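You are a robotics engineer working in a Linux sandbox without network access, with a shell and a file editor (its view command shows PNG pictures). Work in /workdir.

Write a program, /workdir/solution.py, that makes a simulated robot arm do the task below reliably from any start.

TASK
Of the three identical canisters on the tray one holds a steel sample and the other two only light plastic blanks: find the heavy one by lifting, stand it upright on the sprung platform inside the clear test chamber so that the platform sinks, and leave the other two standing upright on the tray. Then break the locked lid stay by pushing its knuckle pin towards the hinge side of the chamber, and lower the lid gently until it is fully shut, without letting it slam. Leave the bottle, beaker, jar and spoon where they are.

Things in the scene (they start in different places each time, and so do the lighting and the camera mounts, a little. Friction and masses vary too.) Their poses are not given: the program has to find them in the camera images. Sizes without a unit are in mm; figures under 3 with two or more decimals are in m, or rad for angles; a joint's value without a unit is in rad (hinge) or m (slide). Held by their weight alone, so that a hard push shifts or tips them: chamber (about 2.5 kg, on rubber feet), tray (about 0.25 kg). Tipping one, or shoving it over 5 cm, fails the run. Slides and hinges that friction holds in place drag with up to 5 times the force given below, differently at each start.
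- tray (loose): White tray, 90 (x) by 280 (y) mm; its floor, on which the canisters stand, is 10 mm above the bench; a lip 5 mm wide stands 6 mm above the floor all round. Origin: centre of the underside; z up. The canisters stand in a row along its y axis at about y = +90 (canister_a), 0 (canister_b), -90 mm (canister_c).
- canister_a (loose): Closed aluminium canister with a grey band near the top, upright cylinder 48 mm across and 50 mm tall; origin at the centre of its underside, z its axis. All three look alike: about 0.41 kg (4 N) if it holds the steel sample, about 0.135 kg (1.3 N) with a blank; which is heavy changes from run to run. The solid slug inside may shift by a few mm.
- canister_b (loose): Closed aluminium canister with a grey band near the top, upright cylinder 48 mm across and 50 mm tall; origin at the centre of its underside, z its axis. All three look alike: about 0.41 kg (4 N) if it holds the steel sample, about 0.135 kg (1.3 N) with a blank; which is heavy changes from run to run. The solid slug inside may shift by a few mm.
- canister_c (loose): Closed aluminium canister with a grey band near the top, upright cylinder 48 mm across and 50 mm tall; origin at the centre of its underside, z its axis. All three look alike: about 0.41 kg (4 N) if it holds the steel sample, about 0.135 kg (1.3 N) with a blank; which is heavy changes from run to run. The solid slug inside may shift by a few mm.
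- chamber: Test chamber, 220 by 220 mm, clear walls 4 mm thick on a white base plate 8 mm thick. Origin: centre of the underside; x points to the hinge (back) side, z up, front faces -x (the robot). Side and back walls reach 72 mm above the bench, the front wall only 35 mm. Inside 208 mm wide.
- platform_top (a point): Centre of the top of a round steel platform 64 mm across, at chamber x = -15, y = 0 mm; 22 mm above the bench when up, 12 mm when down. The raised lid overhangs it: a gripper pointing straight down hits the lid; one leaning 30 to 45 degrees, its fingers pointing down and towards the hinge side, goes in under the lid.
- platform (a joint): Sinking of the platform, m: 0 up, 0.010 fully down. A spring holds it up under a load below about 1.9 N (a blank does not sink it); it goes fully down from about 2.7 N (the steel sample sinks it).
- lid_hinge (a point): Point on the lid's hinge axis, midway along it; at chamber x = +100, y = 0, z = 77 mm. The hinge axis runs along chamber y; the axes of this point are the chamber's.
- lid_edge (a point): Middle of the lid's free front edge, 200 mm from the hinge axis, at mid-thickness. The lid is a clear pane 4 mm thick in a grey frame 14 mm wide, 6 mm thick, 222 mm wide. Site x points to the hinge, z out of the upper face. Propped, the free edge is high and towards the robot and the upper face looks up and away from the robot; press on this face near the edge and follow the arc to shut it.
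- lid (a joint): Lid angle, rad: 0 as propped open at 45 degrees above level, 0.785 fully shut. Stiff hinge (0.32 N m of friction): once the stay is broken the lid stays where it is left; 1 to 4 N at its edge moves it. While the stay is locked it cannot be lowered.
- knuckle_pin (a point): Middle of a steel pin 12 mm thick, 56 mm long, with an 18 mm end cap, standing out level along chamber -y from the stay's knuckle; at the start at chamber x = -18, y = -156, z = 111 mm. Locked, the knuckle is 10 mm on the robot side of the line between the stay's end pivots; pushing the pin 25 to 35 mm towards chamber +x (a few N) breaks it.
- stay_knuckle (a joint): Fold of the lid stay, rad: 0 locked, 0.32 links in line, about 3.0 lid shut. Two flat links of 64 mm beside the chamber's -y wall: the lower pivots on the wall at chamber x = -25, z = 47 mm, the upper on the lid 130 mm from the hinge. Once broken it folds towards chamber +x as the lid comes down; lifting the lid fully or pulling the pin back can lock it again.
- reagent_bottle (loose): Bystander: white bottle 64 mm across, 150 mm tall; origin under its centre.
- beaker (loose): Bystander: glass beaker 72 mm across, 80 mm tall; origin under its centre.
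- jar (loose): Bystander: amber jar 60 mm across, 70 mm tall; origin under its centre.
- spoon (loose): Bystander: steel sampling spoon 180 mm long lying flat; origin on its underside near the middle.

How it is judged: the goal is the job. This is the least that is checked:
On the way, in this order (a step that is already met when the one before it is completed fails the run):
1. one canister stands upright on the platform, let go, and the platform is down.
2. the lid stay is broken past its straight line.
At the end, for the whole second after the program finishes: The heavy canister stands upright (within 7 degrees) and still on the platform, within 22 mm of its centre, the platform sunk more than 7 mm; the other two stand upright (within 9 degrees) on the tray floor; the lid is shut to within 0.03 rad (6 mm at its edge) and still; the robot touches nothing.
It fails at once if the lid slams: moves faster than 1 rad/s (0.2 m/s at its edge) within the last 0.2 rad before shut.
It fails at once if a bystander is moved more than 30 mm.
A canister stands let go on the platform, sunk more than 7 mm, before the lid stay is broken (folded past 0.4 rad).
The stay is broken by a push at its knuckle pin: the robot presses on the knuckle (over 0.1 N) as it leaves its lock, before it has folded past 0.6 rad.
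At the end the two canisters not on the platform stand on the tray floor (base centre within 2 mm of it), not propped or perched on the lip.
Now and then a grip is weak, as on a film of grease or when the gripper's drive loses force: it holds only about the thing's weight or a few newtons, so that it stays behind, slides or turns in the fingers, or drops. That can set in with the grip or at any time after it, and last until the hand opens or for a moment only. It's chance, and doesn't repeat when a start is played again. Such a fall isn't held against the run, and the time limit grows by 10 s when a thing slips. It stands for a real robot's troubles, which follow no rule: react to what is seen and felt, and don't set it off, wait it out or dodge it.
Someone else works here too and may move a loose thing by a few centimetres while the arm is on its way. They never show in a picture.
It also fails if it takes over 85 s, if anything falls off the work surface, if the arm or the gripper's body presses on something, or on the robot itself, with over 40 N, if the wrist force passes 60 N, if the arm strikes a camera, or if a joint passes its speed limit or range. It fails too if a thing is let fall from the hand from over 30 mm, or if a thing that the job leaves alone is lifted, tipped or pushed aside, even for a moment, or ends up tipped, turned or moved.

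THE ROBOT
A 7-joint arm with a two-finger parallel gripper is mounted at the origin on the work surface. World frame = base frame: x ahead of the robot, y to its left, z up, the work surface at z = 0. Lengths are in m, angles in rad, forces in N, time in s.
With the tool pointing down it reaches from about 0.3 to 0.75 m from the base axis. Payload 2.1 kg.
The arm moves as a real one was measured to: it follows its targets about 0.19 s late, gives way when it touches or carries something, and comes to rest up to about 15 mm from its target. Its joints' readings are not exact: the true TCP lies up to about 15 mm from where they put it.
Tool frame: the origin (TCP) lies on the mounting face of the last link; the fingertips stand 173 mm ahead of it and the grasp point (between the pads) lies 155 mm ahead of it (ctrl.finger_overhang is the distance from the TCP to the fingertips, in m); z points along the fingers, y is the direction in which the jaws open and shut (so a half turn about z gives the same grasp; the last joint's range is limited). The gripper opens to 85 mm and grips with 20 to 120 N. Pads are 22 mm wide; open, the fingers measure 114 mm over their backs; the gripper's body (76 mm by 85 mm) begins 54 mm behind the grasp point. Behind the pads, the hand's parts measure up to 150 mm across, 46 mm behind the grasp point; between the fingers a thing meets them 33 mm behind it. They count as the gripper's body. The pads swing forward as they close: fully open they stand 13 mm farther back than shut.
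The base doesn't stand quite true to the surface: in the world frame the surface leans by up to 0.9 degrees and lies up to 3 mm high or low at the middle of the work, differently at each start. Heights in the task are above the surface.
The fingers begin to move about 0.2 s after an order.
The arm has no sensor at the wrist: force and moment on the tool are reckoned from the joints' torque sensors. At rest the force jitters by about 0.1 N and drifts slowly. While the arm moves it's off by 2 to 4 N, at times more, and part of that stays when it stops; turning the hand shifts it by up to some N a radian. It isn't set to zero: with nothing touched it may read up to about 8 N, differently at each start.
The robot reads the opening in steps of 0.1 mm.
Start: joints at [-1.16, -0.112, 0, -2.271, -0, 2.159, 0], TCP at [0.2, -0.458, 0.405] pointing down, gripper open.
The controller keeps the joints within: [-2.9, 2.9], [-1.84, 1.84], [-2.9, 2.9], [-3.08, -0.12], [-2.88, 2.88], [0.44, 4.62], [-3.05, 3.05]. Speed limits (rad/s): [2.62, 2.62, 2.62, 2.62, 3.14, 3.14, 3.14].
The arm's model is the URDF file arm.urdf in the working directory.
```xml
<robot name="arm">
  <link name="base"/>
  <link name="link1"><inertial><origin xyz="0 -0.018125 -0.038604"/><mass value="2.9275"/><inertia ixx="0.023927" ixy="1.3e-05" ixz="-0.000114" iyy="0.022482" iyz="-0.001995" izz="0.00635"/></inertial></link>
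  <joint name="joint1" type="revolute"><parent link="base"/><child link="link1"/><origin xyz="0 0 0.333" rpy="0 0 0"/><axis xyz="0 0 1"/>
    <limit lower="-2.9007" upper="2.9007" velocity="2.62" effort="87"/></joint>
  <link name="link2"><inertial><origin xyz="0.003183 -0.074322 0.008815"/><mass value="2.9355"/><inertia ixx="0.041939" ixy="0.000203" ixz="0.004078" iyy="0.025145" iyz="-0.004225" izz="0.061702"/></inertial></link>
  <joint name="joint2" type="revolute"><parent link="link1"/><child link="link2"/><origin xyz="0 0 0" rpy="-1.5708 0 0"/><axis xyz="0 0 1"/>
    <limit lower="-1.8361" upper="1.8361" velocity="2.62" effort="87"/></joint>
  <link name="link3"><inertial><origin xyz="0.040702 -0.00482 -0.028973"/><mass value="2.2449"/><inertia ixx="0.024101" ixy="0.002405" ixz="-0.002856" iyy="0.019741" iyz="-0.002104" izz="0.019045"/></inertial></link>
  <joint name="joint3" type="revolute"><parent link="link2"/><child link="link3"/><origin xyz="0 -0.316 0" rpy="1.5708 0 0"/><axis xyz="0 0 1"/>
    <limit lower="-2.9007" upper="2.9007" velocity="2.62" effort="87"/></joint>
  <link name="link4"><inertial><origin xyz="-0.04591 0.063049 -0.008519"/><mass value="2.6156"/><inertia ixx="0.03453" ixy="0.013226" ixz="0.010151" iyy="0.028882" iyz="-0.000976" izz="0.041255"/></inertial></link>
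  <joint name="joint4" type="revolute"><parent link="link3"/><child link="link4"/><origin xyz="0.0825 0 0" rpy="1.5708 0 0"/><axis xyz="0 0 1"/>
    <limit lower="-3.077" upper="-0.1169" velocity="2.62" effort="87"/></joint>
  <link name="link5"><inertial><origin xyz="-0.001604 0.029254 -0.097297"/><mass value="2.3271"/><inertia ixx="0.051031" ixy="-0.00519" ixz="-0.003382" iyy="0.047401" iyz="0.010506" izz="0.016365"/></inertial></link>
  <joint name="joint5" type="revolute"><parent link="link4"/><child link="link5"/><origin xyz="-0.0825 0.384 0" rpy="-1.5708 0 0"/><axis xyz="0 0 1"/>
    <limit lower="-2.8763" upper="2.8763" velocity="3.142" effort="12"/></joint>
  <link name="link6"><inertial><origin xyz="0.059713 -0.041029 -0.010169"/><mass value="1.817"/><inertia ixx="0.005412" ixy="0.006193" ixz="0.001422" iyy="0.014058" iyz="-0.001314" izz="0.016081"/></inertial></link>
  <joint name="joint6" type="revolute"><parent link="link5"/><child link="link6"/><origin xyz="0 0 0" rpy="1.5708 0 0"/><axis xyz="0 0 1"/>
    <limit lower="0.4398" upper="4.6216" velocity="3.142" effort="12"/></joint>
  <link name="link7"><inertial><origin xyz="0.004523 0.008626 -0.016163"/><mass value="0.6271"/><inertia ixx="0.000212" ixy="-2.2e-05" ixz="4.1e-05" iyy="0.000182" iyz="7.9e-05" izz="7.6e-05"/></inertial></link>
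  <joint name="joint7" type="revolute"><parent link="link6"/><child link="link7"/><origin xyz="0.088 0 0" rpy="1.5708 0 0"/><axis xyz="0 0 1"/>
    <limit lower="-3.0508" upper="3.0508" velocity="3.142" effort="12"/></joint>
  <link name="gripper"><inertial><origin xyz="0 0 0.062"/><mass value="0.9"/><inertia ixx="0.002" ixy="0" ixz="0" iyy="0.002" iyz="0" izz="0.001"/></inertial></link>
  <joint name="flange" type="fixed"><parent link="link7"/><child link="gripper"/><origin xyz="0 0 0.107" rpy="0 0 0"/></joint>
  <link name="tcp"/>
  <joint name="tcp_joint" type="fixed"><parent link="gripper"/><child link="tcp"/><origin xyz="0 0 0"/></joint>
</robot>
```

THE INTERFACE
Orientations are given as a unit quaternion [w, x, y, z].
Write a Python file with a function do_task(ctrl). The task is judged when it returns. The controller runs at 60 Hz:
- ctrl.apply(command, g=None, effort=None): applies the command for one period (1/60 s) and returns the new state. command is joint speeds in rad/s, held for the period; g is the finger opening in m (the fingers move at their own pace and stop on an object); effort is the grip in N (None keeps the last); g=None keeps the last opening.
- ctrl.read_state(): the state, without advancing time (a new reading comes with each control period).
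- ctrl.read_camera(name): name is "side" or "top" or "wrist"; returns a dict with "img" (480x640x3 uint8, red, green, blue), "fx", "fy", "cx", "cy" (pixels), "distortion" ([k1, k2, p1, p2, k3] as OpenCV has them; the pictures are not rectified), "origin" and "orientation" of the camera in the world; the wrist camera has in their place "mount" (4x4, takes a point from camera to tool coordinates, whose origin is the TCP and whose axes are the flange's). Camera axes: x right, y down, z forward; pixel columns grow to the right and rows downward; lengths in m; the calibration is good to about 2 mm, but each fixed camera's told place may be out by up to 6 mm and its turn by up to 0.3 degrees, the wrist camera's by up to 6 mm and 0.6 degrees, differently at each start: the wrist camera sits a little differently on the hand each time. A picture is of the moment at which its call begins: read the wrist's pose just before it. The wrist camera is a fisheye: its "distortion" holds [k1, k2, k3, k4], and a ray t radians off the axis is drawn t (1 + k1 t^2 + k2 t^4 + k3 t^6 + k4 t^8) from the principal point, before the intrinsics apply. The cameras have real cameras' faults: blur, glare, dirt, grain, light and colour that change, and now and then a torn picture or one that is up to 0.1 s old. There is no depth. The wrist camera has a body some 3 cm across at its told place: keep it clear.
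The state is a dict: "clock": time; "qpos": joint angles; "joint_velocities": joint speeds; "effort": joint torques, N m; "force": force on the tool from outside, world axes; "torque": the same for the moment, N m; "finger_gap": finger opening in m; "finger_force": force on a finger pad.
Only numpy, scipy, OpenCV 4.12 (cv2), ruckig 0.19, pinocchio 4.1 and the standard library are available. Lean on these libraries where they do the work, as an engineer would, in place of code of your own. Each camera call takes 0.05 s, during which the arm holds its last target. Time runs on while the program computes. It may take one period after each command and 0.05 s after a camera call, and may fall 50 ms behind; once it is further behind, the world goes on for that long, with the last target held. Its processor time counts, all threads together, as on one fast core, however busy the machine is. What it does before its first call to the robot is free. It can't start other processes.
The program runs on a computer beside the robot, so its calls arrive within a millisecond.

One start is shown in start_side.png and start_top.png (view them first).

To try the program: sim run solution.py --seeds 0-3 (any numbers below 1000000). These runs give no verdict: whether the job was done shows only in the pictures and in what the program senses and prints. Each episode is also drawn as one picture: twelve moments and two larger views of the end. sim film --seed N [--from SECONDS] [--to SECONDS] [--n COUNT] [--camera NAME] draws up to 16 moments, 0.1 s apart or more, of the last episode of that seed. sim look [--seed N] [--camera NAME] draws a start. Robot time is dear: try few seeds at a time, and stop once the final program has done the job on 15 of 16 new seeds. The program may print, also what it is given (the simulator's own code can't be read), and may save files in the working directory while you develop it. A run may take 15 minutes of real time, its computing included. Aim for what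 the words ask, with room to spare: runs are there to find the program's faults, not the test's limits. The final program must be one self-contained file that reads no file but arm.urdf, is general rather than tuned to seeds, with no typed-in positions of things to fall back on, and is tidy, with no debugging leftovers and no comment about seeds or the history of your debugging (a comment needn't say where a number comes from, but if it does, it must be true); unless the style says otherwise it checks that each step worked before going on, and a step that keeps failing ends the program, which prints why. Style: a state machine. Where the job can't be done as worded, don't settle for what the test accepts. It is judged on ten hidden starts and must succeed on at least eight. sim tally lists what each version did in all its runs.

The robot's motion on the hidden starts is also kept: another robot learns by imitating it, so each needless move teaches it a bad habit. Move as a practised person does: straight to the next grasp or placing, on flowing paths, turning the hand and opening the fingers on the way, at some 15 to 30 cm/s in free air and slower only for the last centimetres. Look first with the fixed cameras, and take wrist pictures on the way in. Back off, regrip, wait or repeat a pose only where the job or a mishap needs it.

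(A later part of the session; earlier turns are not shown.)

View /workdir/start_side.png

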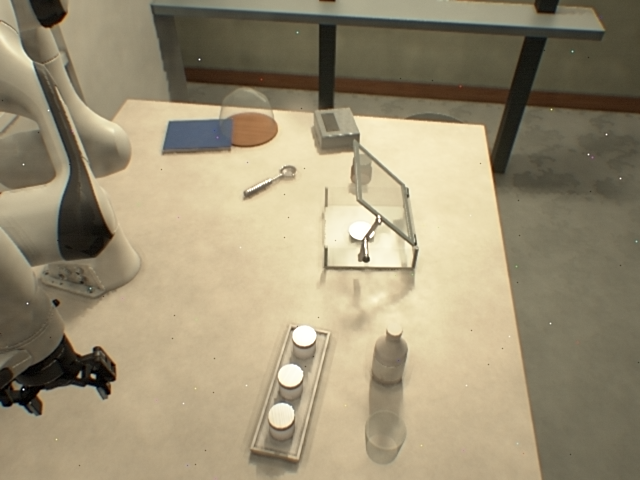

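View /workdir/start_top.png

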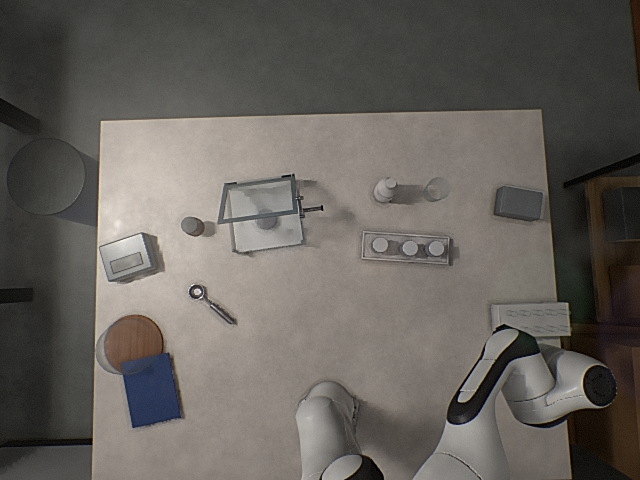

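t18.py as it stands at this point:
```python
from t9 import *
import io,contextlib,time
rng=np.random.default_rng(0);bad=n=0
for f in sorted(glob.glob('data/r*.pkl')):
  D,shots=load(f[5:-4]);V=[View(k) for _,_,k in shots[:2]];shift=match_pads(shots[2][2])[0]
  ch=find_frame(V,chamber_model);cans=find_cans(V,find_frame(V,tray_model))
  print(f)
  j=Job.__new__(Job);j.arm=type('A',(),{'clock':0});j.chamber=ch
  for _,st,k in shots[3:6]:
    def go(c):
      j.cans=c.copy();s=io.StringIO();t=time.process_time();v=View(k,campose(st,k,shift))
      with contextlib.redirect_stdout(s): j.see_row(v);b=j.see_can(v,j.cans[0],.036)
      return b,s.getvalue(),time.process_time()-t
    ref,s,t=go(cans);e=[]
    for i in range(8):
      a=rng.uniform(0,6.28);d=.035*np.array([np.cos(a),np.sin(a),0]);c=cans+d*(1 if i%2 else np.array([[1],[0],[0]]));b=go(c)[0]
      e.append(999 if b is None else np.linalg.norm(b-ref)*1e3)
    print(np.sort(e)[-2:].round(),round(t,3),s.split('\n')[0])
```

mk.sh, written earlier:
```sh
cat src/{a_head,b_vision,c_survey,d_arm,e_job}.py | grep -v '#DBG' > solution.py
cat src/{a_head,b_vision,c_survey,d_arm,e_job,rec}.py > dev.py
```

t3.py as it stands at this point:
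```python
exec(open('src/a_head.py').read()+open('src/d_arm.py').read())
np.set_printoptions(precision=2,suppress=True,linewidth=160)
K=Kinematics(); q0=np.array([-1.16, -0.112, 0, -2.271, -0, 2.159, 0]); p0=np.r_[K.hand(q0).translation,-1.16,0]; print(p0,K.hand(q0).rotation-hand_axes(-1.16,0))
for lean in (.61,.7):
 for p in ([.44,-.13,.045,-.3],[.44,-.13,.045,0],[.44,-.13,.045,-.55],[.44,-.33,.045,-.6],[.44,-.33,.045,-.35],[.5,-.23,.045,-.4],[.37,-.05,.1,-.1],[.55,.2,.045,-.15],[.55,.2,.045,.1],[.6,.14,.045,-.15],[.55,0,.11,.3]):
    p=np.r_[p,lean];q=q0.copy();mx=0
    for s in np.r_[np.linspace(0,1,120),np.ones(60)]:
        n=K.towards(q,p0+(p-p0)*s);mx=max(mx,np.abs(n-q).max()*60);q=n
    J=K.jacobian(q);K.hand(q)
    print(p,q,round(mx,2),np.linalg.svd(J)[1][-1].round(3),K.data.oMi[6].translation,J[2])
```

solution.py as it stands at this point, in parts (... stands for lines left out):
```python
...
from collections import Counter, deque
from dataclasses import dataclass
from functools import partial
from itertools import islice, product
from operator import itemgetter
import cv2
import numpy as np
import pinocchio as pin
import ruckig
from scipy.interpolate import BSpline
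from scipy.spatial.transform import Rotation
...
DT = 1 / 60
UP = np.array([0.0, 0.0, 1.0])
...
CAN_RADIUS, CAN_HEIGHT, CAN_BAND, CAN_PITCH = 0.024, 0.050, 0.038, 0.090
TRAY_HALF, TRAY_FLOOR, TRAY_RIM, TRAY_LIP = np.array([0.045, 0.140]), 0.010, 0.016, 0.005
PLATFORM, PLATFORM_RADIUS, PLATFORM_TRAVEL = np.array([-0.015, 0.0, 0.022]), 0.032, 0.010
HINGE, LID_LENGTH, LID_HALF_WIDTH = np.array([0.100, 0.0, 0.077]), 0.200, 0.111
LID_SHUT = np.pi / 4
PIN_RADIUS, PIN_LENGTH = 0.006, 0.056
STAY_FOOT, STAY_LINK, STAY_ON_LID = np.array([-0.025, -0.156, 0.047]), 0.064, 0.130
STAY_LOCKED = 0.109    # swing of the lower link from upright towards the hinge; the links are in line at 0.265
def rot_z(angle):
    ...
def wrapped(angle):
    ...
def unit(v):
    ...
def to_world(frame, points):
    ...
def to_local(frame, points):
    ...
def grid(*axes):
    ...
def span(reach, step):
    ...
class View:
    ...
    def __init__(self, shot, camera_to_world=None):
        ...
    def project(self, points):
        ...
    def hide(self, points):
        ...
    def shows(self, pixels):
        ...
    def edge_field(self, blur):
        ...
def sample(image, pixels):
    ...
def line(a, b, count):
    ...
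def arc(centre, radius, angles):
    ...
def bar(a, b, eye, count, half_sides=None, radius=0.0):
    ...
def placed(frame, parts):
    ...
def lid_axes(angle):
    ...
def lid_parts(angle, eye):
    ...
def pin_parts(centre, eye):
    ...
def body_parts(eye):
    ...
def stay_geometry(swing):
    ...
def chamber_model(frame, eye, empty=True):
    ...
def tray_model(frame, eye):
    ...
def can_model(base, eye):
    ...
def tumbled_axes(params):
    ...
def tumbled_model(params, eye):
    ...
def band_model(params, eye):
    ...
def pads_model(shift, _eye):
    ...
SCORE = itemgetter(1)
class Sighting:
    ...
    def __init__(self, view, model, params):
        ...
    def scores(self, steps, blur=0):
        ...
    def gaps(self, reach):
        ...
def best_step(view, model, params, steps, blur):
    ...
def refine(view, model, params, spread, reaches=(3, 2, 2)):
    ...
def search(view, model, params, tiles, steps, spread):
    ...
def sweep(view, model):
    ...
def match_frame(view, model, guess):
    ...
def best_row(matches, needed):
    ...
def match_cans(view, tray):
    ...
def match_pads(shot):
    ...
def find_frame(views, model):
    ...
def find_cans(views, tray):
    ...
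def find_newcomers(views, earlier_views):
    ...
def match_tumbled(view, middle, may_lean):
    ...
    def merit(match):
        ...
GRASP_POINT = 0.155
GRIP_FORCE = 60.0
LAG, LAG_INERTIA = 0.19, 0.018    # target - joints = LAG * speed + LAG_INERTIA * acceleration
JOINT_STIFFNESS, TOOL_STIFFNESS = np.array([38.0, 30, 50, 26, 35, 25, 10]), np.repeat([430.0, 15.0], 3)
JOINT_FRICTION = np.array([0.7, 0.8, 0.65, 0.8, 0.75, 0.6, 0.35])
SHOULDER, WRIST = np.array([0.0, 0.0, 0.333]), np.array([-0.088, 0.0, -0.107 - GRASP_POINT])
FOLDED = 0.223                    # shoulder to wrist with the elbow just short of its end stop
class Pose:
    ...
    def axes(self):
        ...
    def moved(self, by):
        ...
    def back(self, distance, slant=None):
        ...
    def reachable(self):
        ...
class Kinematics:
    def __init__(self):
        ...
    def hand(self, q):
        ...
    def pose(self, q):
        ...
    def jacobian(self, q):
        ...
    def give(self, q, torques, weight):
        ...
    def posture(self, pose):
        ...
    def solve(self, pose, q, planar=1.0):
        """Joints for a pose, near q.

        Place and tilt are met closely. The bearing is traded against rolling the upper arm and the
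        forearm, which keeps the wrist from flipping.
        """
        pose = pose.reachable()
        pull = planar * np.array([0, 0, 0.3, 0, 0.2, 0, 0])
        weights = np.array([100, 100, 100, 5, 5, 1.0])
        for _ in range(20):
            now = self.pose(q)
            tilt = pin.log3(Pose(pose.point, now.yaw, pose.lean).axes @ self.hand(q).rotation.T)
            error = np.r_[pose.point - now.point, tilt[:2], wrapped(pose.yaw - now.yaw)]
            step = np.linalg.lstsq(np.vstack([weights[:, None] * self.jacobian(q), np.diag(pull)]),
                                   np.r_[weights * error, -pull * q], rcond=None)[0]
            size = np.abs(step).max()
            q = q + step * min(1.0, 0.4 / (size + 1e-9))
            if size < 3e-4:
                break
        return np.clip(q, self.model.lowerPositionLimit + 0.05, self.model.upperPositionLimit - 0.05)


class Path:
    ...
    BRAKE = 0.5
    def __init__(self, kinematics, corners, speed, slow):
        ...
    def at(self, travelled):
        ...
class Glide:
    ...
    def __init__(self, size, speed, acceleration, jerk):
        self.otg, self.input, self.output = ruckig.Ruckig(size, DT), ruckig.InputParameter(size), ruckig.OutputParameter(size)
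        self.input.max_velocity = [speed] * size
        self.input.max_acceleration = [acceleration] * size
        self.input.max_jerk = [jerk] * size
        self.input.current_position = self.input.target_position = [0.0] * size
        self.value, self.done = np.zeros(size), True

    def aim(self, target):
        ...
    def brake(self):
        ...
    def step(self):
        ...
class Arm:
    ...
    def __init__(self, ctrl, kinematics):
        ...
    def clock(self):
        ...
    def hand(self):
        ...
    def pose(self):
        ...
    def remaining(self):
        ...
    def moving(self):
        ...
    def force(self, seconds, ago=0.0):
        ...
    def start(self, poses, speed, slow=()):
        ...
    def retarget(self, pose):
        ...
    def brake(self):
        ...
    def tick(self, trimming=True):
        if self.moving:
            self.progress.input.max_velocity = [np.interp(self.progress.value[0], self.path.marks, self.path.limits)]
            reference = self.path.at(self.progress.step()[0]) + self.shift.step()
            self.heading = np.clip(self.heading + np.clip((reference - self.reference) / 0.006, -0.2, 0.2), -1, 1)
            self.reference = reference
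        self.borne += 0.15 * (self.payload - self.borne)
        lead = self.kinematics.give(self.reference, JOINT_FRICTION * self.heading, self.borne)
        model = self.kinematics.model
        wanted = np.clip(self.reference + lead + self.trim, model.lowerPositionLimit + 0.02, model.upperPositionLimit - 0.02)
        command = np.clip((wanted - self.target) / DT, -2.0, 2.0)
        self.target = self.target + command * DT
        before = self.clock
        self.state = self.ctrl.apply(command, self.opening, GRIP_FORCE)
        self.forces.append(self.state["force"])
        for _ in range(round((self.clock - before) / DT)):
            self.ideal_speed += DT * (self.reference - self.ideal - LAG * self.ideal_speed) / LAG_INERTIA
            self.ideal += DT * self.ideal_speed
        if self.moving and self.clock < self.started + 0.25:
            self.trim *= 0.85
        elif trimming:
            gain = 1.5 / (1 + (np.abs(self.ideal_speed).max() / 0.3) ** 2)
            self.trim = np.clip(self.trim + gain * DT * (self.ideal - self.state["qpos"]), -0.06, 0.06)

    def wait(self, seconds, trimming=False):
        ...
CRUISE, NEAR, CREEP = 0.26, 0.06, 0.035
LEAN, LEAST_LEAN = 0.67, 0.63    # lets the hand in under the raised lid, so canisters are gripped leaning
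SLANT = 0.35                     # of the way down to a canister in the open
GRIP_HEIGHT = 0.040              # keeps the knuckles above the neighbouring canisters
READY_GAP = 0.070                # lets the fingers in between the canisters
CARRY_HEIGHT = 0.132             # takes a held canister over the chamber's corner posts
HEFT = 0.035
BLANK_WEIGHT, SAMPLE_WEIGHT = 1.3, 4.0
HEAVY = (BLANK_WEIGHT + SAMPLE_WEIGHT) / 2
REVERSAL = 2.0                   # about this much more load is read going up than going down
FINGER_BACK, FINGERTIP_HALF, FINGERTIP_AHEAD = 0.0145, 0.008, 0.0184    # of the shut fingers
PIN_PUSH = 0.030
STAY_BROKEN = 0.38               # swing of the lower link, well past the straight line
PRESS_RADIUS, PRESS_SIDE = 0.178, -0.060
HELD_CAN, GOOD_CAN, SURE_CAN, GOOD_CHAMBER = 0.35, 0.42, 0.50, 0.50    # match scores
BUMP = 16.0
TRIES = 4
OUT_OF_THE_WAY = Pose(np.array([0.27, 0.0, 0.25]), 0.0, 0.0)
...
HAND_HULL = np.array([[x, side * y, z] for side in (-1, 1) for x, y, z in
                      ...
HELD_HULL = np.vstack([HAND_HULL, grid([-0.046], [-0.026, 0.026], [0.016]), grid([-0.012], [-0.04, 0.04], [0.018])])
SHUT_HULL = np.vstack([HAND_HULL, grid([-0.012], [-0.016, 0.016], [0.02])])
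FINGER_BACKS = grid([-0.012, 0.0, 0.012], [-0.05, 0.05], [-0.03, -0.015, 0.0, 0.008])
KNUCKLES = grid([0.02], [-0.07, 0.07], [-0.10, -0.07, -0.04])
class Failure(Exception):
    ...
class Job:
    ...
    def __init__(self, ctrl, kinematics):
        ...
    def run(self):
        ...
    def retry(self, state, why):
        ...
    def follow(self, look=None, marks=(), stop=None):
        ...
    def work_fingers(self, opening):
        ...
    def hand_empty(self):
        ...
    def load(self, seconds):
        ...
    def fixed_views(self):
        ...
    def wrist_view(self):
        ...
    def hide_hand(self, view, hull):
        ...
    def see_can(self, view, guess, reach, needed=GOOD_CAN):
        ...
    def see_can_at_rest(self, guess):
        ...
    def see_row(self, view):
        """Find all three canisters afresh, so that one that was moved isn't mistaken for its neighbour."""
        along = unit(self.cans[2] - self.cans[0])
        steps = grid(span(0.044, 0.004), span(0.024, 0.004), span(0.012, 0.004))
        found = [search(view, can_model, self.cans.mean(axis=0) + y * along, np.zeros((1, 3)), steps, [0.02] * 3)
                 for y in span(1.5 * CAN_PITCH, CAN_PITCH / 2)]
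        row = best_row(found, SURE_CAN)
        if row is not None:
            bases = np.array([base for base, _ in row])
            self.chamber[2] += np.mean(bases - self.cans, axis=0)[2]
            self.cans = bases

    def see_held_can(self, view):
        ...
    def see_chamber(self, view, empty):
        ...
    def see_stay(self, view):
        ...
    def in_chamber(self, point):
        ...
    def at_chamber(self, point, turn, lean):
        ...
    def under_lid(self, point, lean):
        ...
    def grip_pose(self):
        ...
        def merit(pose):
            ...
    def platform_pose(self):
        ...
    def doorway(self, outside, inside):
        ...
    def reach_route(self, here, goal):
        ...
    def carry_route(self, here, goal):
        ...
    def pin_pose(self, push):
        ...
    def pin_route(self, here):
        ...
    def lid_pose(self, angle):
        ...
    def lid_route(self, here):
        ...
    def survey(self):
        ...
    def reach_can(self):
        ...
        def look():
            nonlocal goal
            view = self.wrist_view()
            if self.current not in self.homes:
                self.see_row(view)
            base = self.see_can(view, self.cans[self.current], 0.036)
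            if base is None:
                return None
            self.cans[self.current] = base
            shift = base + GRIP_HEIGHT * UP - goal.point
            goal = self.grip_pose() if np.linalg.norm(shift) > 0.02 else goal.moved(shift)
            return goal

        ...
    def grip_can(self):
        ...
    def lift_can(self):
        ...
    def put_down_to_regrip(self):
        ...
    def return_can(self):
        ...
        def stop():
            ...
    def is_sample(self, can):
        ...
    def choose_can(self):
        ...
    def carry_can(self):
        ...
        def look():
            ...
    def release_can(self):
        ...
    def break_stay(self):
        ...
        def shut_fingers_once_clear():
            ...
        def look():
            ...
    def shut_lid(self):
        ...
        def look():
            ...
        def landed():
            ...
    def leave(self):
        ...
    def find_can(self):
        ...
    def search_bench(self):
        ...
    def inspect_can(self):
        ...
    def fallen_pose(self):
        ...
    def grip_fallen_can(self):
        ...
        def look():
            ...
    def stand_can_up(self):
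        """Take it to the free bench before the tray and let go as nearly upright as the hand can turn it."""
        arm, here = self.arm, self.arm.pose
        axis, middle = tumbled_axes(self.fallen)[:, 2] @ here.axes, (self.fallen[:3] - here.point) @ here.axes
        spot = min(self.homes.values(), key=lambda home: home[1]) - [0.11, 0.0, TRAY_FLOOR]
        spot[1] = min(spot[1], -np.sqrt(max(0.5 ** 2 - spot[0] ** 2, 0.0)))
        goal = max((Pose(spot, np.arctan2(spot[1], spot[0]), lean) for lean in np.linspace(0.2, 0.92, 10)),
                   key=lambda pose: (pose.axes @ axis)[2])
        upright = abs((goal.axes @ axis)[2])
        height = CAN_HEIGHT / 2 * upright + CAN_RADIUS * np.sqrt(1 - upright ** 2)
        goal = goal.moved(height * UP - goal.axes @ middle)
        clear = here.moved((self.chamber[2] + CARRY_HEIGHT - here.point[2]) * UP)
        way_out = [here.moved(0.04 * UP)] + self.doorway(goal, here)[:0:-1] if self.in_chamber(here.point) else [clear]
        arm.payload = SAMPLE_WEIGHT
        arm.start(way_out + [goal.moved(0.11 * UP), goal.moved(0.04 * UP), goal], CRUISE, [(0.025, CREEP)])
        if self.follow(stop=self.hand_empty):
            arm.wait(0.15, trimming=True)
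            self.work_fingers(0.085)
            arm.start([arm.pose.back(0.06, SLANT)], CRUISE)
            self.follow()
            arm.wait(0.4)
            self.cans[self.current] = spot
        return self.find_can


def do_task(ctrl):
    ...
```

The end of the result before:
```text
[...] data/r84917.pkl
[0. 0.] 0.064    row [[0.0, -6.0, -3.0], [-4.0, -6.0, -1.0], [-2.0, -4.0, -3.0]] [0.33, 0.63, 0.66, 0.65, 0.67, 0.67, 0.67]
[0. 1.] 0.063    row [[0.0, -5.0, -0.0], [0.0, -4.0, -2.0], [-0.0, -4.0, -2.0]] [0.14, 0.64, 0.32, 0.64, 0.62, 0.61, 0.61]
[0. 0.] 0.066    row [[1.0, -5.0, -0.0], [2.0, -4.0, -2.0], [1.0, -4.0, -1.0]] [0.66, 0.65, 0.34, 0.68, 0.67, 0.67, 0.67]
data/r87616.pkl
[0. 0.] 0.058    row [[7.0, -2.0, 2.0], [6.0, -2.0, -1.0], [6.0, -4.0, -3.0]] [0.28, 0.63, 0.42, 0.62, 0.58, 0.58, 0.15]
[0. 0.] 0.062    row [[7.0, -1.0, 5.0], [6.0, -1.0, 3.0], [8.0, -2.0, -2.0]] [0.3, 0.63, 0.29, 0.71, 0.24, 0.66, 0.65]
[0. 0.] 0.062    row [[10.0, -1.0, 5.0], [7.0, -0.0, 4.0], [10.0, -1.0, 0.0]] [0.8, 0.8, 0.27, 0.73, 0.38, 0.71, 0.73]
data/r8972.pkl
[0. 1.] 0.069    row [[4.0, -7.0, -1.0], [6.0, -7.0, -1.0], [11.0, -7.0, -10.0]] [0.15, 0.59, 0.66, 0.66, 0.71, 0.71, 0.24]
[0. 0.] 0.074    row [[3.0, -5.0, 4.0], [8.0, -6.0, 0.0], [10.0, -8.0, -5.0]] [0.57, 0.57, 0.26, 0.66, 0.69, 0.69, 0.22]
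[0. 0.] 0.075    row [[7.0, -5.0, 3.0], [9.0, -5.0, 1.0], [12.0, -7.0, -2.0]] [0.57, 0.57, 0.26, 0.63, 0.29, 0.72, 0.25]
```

```bash
cd /workdir && python3 - <<'E'
def sub(f,a,b):
    s=open(f).read();assert a in s,(f,a);open(f,'w').write(s.replace(a,b,1))
sub('src/e_job.py',"span(0.044, 0.004), span(0.024, 0.004), span(0.012, 0.004))","span(0.044, 0.004), span(0.024, 0.004), span(0.012, 0.006))")
sub('src/e_job.py',"            if self.current not in self.homes:\n","            if self.current not in self.homes and arm.remaining > 0.05:\n")
sub('src/e_job.py',"min(self.homes.values(), key=lambda home: home[1]) - [0.11","self.homes.get(0, self.cans[0]) - [0.11")
sub('src/d_arm.py',"        self.otg, self.input, self.output = ruckig.Ruckig(size, DT), ruckig.InputParameter(size), ruckig.OutputParameter(size)\n","        self.otg = ruckig.Ruckig(size, DT)\n        self.input, self.output = ruckig.InputParameter(size), ruckig.OutputParameter(size)\n")
sub('src/d_arm.py',"""        model = self.kinematics.model
        wanted = np.clip(self.reference + lead + self.trim, model.lowerPositionLimit + 0.02, model.upperPositionLimit - 0.02)
""","""        wanted = self.kinematics.within_limits(self.reference + lead + self.trim, 0.02)
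""")
sub('src/d_arm.py',"""        return np.clip(q, self.model.lowerPositionLimit + 0.05, self.model.upperPositionLimit - 0.05)
""","""        return self.within_limits(q, 0.05)

    def within_limits(self, q, margin):
        return np.clip(q, self.model.lowerPositionLimit + margin, self.model.upperPositionLimit - margin)
""")
E
bash mk.sh; awk 'length>120{print FILENAME": "FNR}' solution.py; python3 t18.py | cut -c1-20 | paste - - - -; sim run dev.py --seeds 0-1 > o.txt 2>&1; cat o.txt
```

```text
data/r18052.pkl	[1. 1.] 0.066    row	[0. 0.] 0.066    row	[0. 0.] 0.07    row 
data/r28006.pkl	[0. 0.] 0.059    row	[1. 1.] 0.055    row	[0. 0.] 0.06    row 
data/r31558.pkl	[0. 0.] 0.061    row	[0. 0.] 0.054    row	[0. 0.] 0.066    row
data/r47156.pkl	[0. 0.] 0.062    row	[0. 0.] 0.052    row	[0. 1.] 0.057    row
data/r50886.pkl	[0. 1.] 0.058    row	[0. 0.] 0.07    row 	[0. 0.] 0.069    row
data/r66065.pkl	[1. 1.] 0.058    row	[0. 0.] 0.059    row	[1. 1.] 0.046    row
data/r73045.pkl	[1. 1.] 0.052    row	[0. 0.] 0.062    row	[0. 0.] 0.063    row
data/r7495.pkl	[1. 1.] 0.054    row	[0. 0.] 0.061    row	[0. 0.] 0.058    row
data/r84917.pkl	[0. 1.] 0.058    row	[0. 0.] 0.061    row	[0. 0.] 0.057    row
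data/r87616.pkl	[0. 0.] 0.055    row	[0. 0.] 0.064    row	[0. 0.] 0.059    row
data/r8972.pkl	[0. 2.] 0.056    row	[0. 0.] 0.06    row 	[0. 0.] 0.066    row
seed 0: ran (25.82 s, 0.96 s of it while the program computed)
  peaks (forces smoothed over 0.04 s; joint_speed as a share of its limit): {'wrist_N': 14.07, 'joint_speed': 0.52}
  printed:
      0.0 s  survey
        [ 0.0051 -0.001  -0.0055] 0.81 [ 5.90354639e-01  1.43552149e-01 -1.77069452e-06 -1.54818642e-01] [ 4.88679292e-01 -2.18570356e-01  2.67158324e-07  8.79408165e-02]
      1.1 s  reach_can
       row [[5.0, -9.0, -4.0], [3.0, -7.0, -6.0], [2.0, -4.0, -11.0]] [0.17, 0.57, 0.68, 0.67, 0.65, 0.65, 0.24]
       can [ 0.3  0.  -0.2] 0.57 2.21
       row [[3.0, 0.0, 3.0], [1.0, -0.0, 5.0], [1.0, -1.0, 6.0]] [0.26, 0.54, 0.25, 0.68, 0.26, 0.7, 0.7]
       can [-0.4  0.1  0.2] 0.54 2.69
       can [-0.8  0.7  3.2] 0.69 3.09
      4.1 s  grip_can
       can [0.9 0.5 0.9] 0.67 4.11
       off [0.6 1.  1.7] 0.67
      4.6 s  lift_can
       held [ -1.5   1.9 -38.2] 0.37 5.61
             canister 0 weighs 1.2 N going up
      5.6 s  return_can
             canister 0 weighs 1.2 N both ways
       can [-0.6  1.2  0.1] 0.7 7.16
      7.2 s  choose_can
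      7.2 s  reach_can
       row [[1.0, -2.0, -1.0], [2.0, 1.0, 2.0], [0.0, 1.0, 3.0]] [0.59, 0.68, 0.28, 0.63, 0.23, 0.66, 0.63]
       can [-0.2 -0.1 -0. ] 0.62 7.88
       can [-0.1  1.   1.9] 0.69 8.43
      9.4 s  grip_can
       can [0.  0.9 0.2] 0.65 9.44
       off [1.  1.3 0.2] 0.67
      9.9 s  lift_can
       held [  0.2   0.5 -38. ] 0.45 10.94
             canister 1 weighs 3.8 N going up
     10.9 s  carry_can
       chamber 0.0 [ 7.7 -2.2  4.  23.2] 0.69 12.28
       chamber 0.0 [-4.6 -5.8  3.9 -4.3] 0.77 12.71
       held [ 12.5   1.3 -44. ] 0.43 13.19
       chamber 0.0 [ 5.5  3.8  1.7 10. ] 0.62 13.19
       chamber 0.028 [ 5.5  3.8  1.7 10. ] 0.62 13.19
       held [ 10.3   1.3 -43.5] 0.43 13.26
       chamber 0.0 [-0.3 -0.6 -0.  -0.5] 0.62 13.26
       chamber 0.028 [-0.3 -0.6 -0.  -0.5] 0.62 13.26
     14.8 s  release_can
       can [-9.6 -1.2 -1.9] 0.7 15.22
       placed [ 2.   1.1 -1.5] rise -1.9
     15.2 s  break_stay
       chamber 0.0 [  0.9   0.4  -8.6 -10.3] 0.71 16.88
       chamber 0.0 [ -1.3  -0.5   3.6 -24. ] 0.73 17.27
       pushed short 3.7 [-9.6 -8.8 -1.3]
     18.8 s  shut_lid
       stay 0.0 [  0.4  -3.6  -0.1  25.1 -18.1] 0.53 0.67 19.91
       stay 0.0 [  0.5   1.8  -0.1 -14.6  60.1] 0.59 0.64 20.31
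       lid True [ 0.3 -0.8  4.7] [-3.5 -1.1  8.7]
     23.6 s  leave
    Done.
    rec 94004
seed 1: ran (30.78 s, 0.78 s of it while the program computed)
  peaks (forces smoothed over 0.04 s; joint_speed as a share of its limit): {'wrist_N': 12.42, 'joint_speed': 0.53}
  printed:
      0.0 s  survey
        [ 0.0038  0.0051 -0.004 ] 0.82 [ 5.80142824e-01  1.96250214e-01 -4.13206286e-06  1.28700636e-01] [ 4.51663972e-01 -2.44046988e-01  3.49937633e-07 -2.75428504e-02]
      0.9 s  reach_can
       row [[6.0, -8.0, 0.0], [-0.0, -9.0, 3.0], [6.0, -3.0, -7.0]] [0.2, 0.65, 0.54, 0.75, 0.59, 0.59, 0.31]
       can [ 0.8  0.1 -0.8] 0.65 1.92
       row [[1.0, -0.0, 3.0], [5.0, 2.0, 0.0], [-1.0, -2.0, 6.0]] [0.19, 0.64, 0.29, 0.57, 0.23, 0.52, 0.28]
       can [ 0.1  0.  -0.1] 0.64 2.4
       can [0.4 0.  1.7] 0.7 2.87
      3.8 s  grip_can
       can [-1.9  1.5  1.3] 0.65 3.83
       off [-2.5  0.7  2.5] 0.67
      4.3 s  lift_can
       held [ -2.6   1.8 -36.7] 0.57 5.33
             canister 0 weighs 0.6 N going up
      5.3 s  return_can
             canister 0 weighs 0.7 N both ways
       can [-2.   1.5 -0.1] 0.65 6.9
      6.9 s  choose_can
      6.9 s  reach_can
       row None [0.68, 0.67, 0.26, 0.49, 0.25, 0.35, 0.18]
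       can [1.7 0.5 0.9] 0.49 7.65
       can [2.2 0.9 0.4] 0.64 8.22
      9.2 s  grip_can
       can [-0.7  0.2  0.4] 0.67 9.22
       off [ 0.3 -0.6  0.8] 0.67
      9.7 s  lift_can
       held [ -0.5   0.2 -37.6] 0.48 10.7
             canister 1 weighs 1.6 N going up
     10.7 s  return_can
             canister 1 weighs 1.5 N both ways
       can [0.6 0.4 0.1] 0.61 12.28
     12.3 s  choose_can
     12.3 s  reach_can
       row None [0.66, 0.66, 0.65, 0.62, 0.3, 0.37, 0.2]
       can [3.1 0.3 3.2] 0.37 13.05
       row None [0.67, 0.67, 0.66, 0.58, 0.26, 0.5, 0.15]
       can [4.2 0.1 3.1] 0.49 13.12
       can [ 1.3 -0.2  0.8] 0.68 13.68
     14.7 s  grip_can
       can [-1.8  1.6  1.1] 0.57 14.72
       off [-1.8  1.5  1.8] 0.67
     15.2 s  lift_can
       held [ -1.4   0.9 -37.3] 0.5 16.18
             canister 2 weighs 4.0 N going up
     16.2 s  carry_can
       chamber 0.0 [ 9.7  3.  -1.4 32.3] 0.63 17.38
       chamber 0.0 [1.2 0.6 2.5 6.6] 0.82 17.82
       held [ -2.1  -0.6 -36.8] 0.75 18.27
       chamber 0.0 [ -1.4  -2.1   3.3 -22.1] 0.78 18.27
     19.8 s  release_can
       can [-1.7 -0.6 -3.9] 0.62 20.23
       placed [-1.8 -1.1 -2.1] rise -3.9
     20.2 s  break_stay
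       chamber 0.0 [ 2.  -2.4 -7.4  0.8] 0.73 21.87
       chamber 0.0 [ -2.6  -0.3   1.2 -11.4] 0.78 22.27
       pushed short 2.2 [-6.5  3.5  3.2]
     23.8 s  shut_lid
       stay 0.0 [ 0.7 -2.8 -0.   9.1 27.4] 0.6 0.68 24.88
       stay 0.0 [ 1.4  0.3 -0.1  4.5 -2.5] 0.6 0.67 25.28
       lid True [ 0.4 -1.1  5.1] [-3.5 -3.6  7.6]
     28.6 s  leave
    Done.
    rec 68436
seed 0 drawn, picture: /workdir/pics/film_50_0.png
seed 1 drawn, picture: /workdir/pics/film_50_1.png
2 run
```

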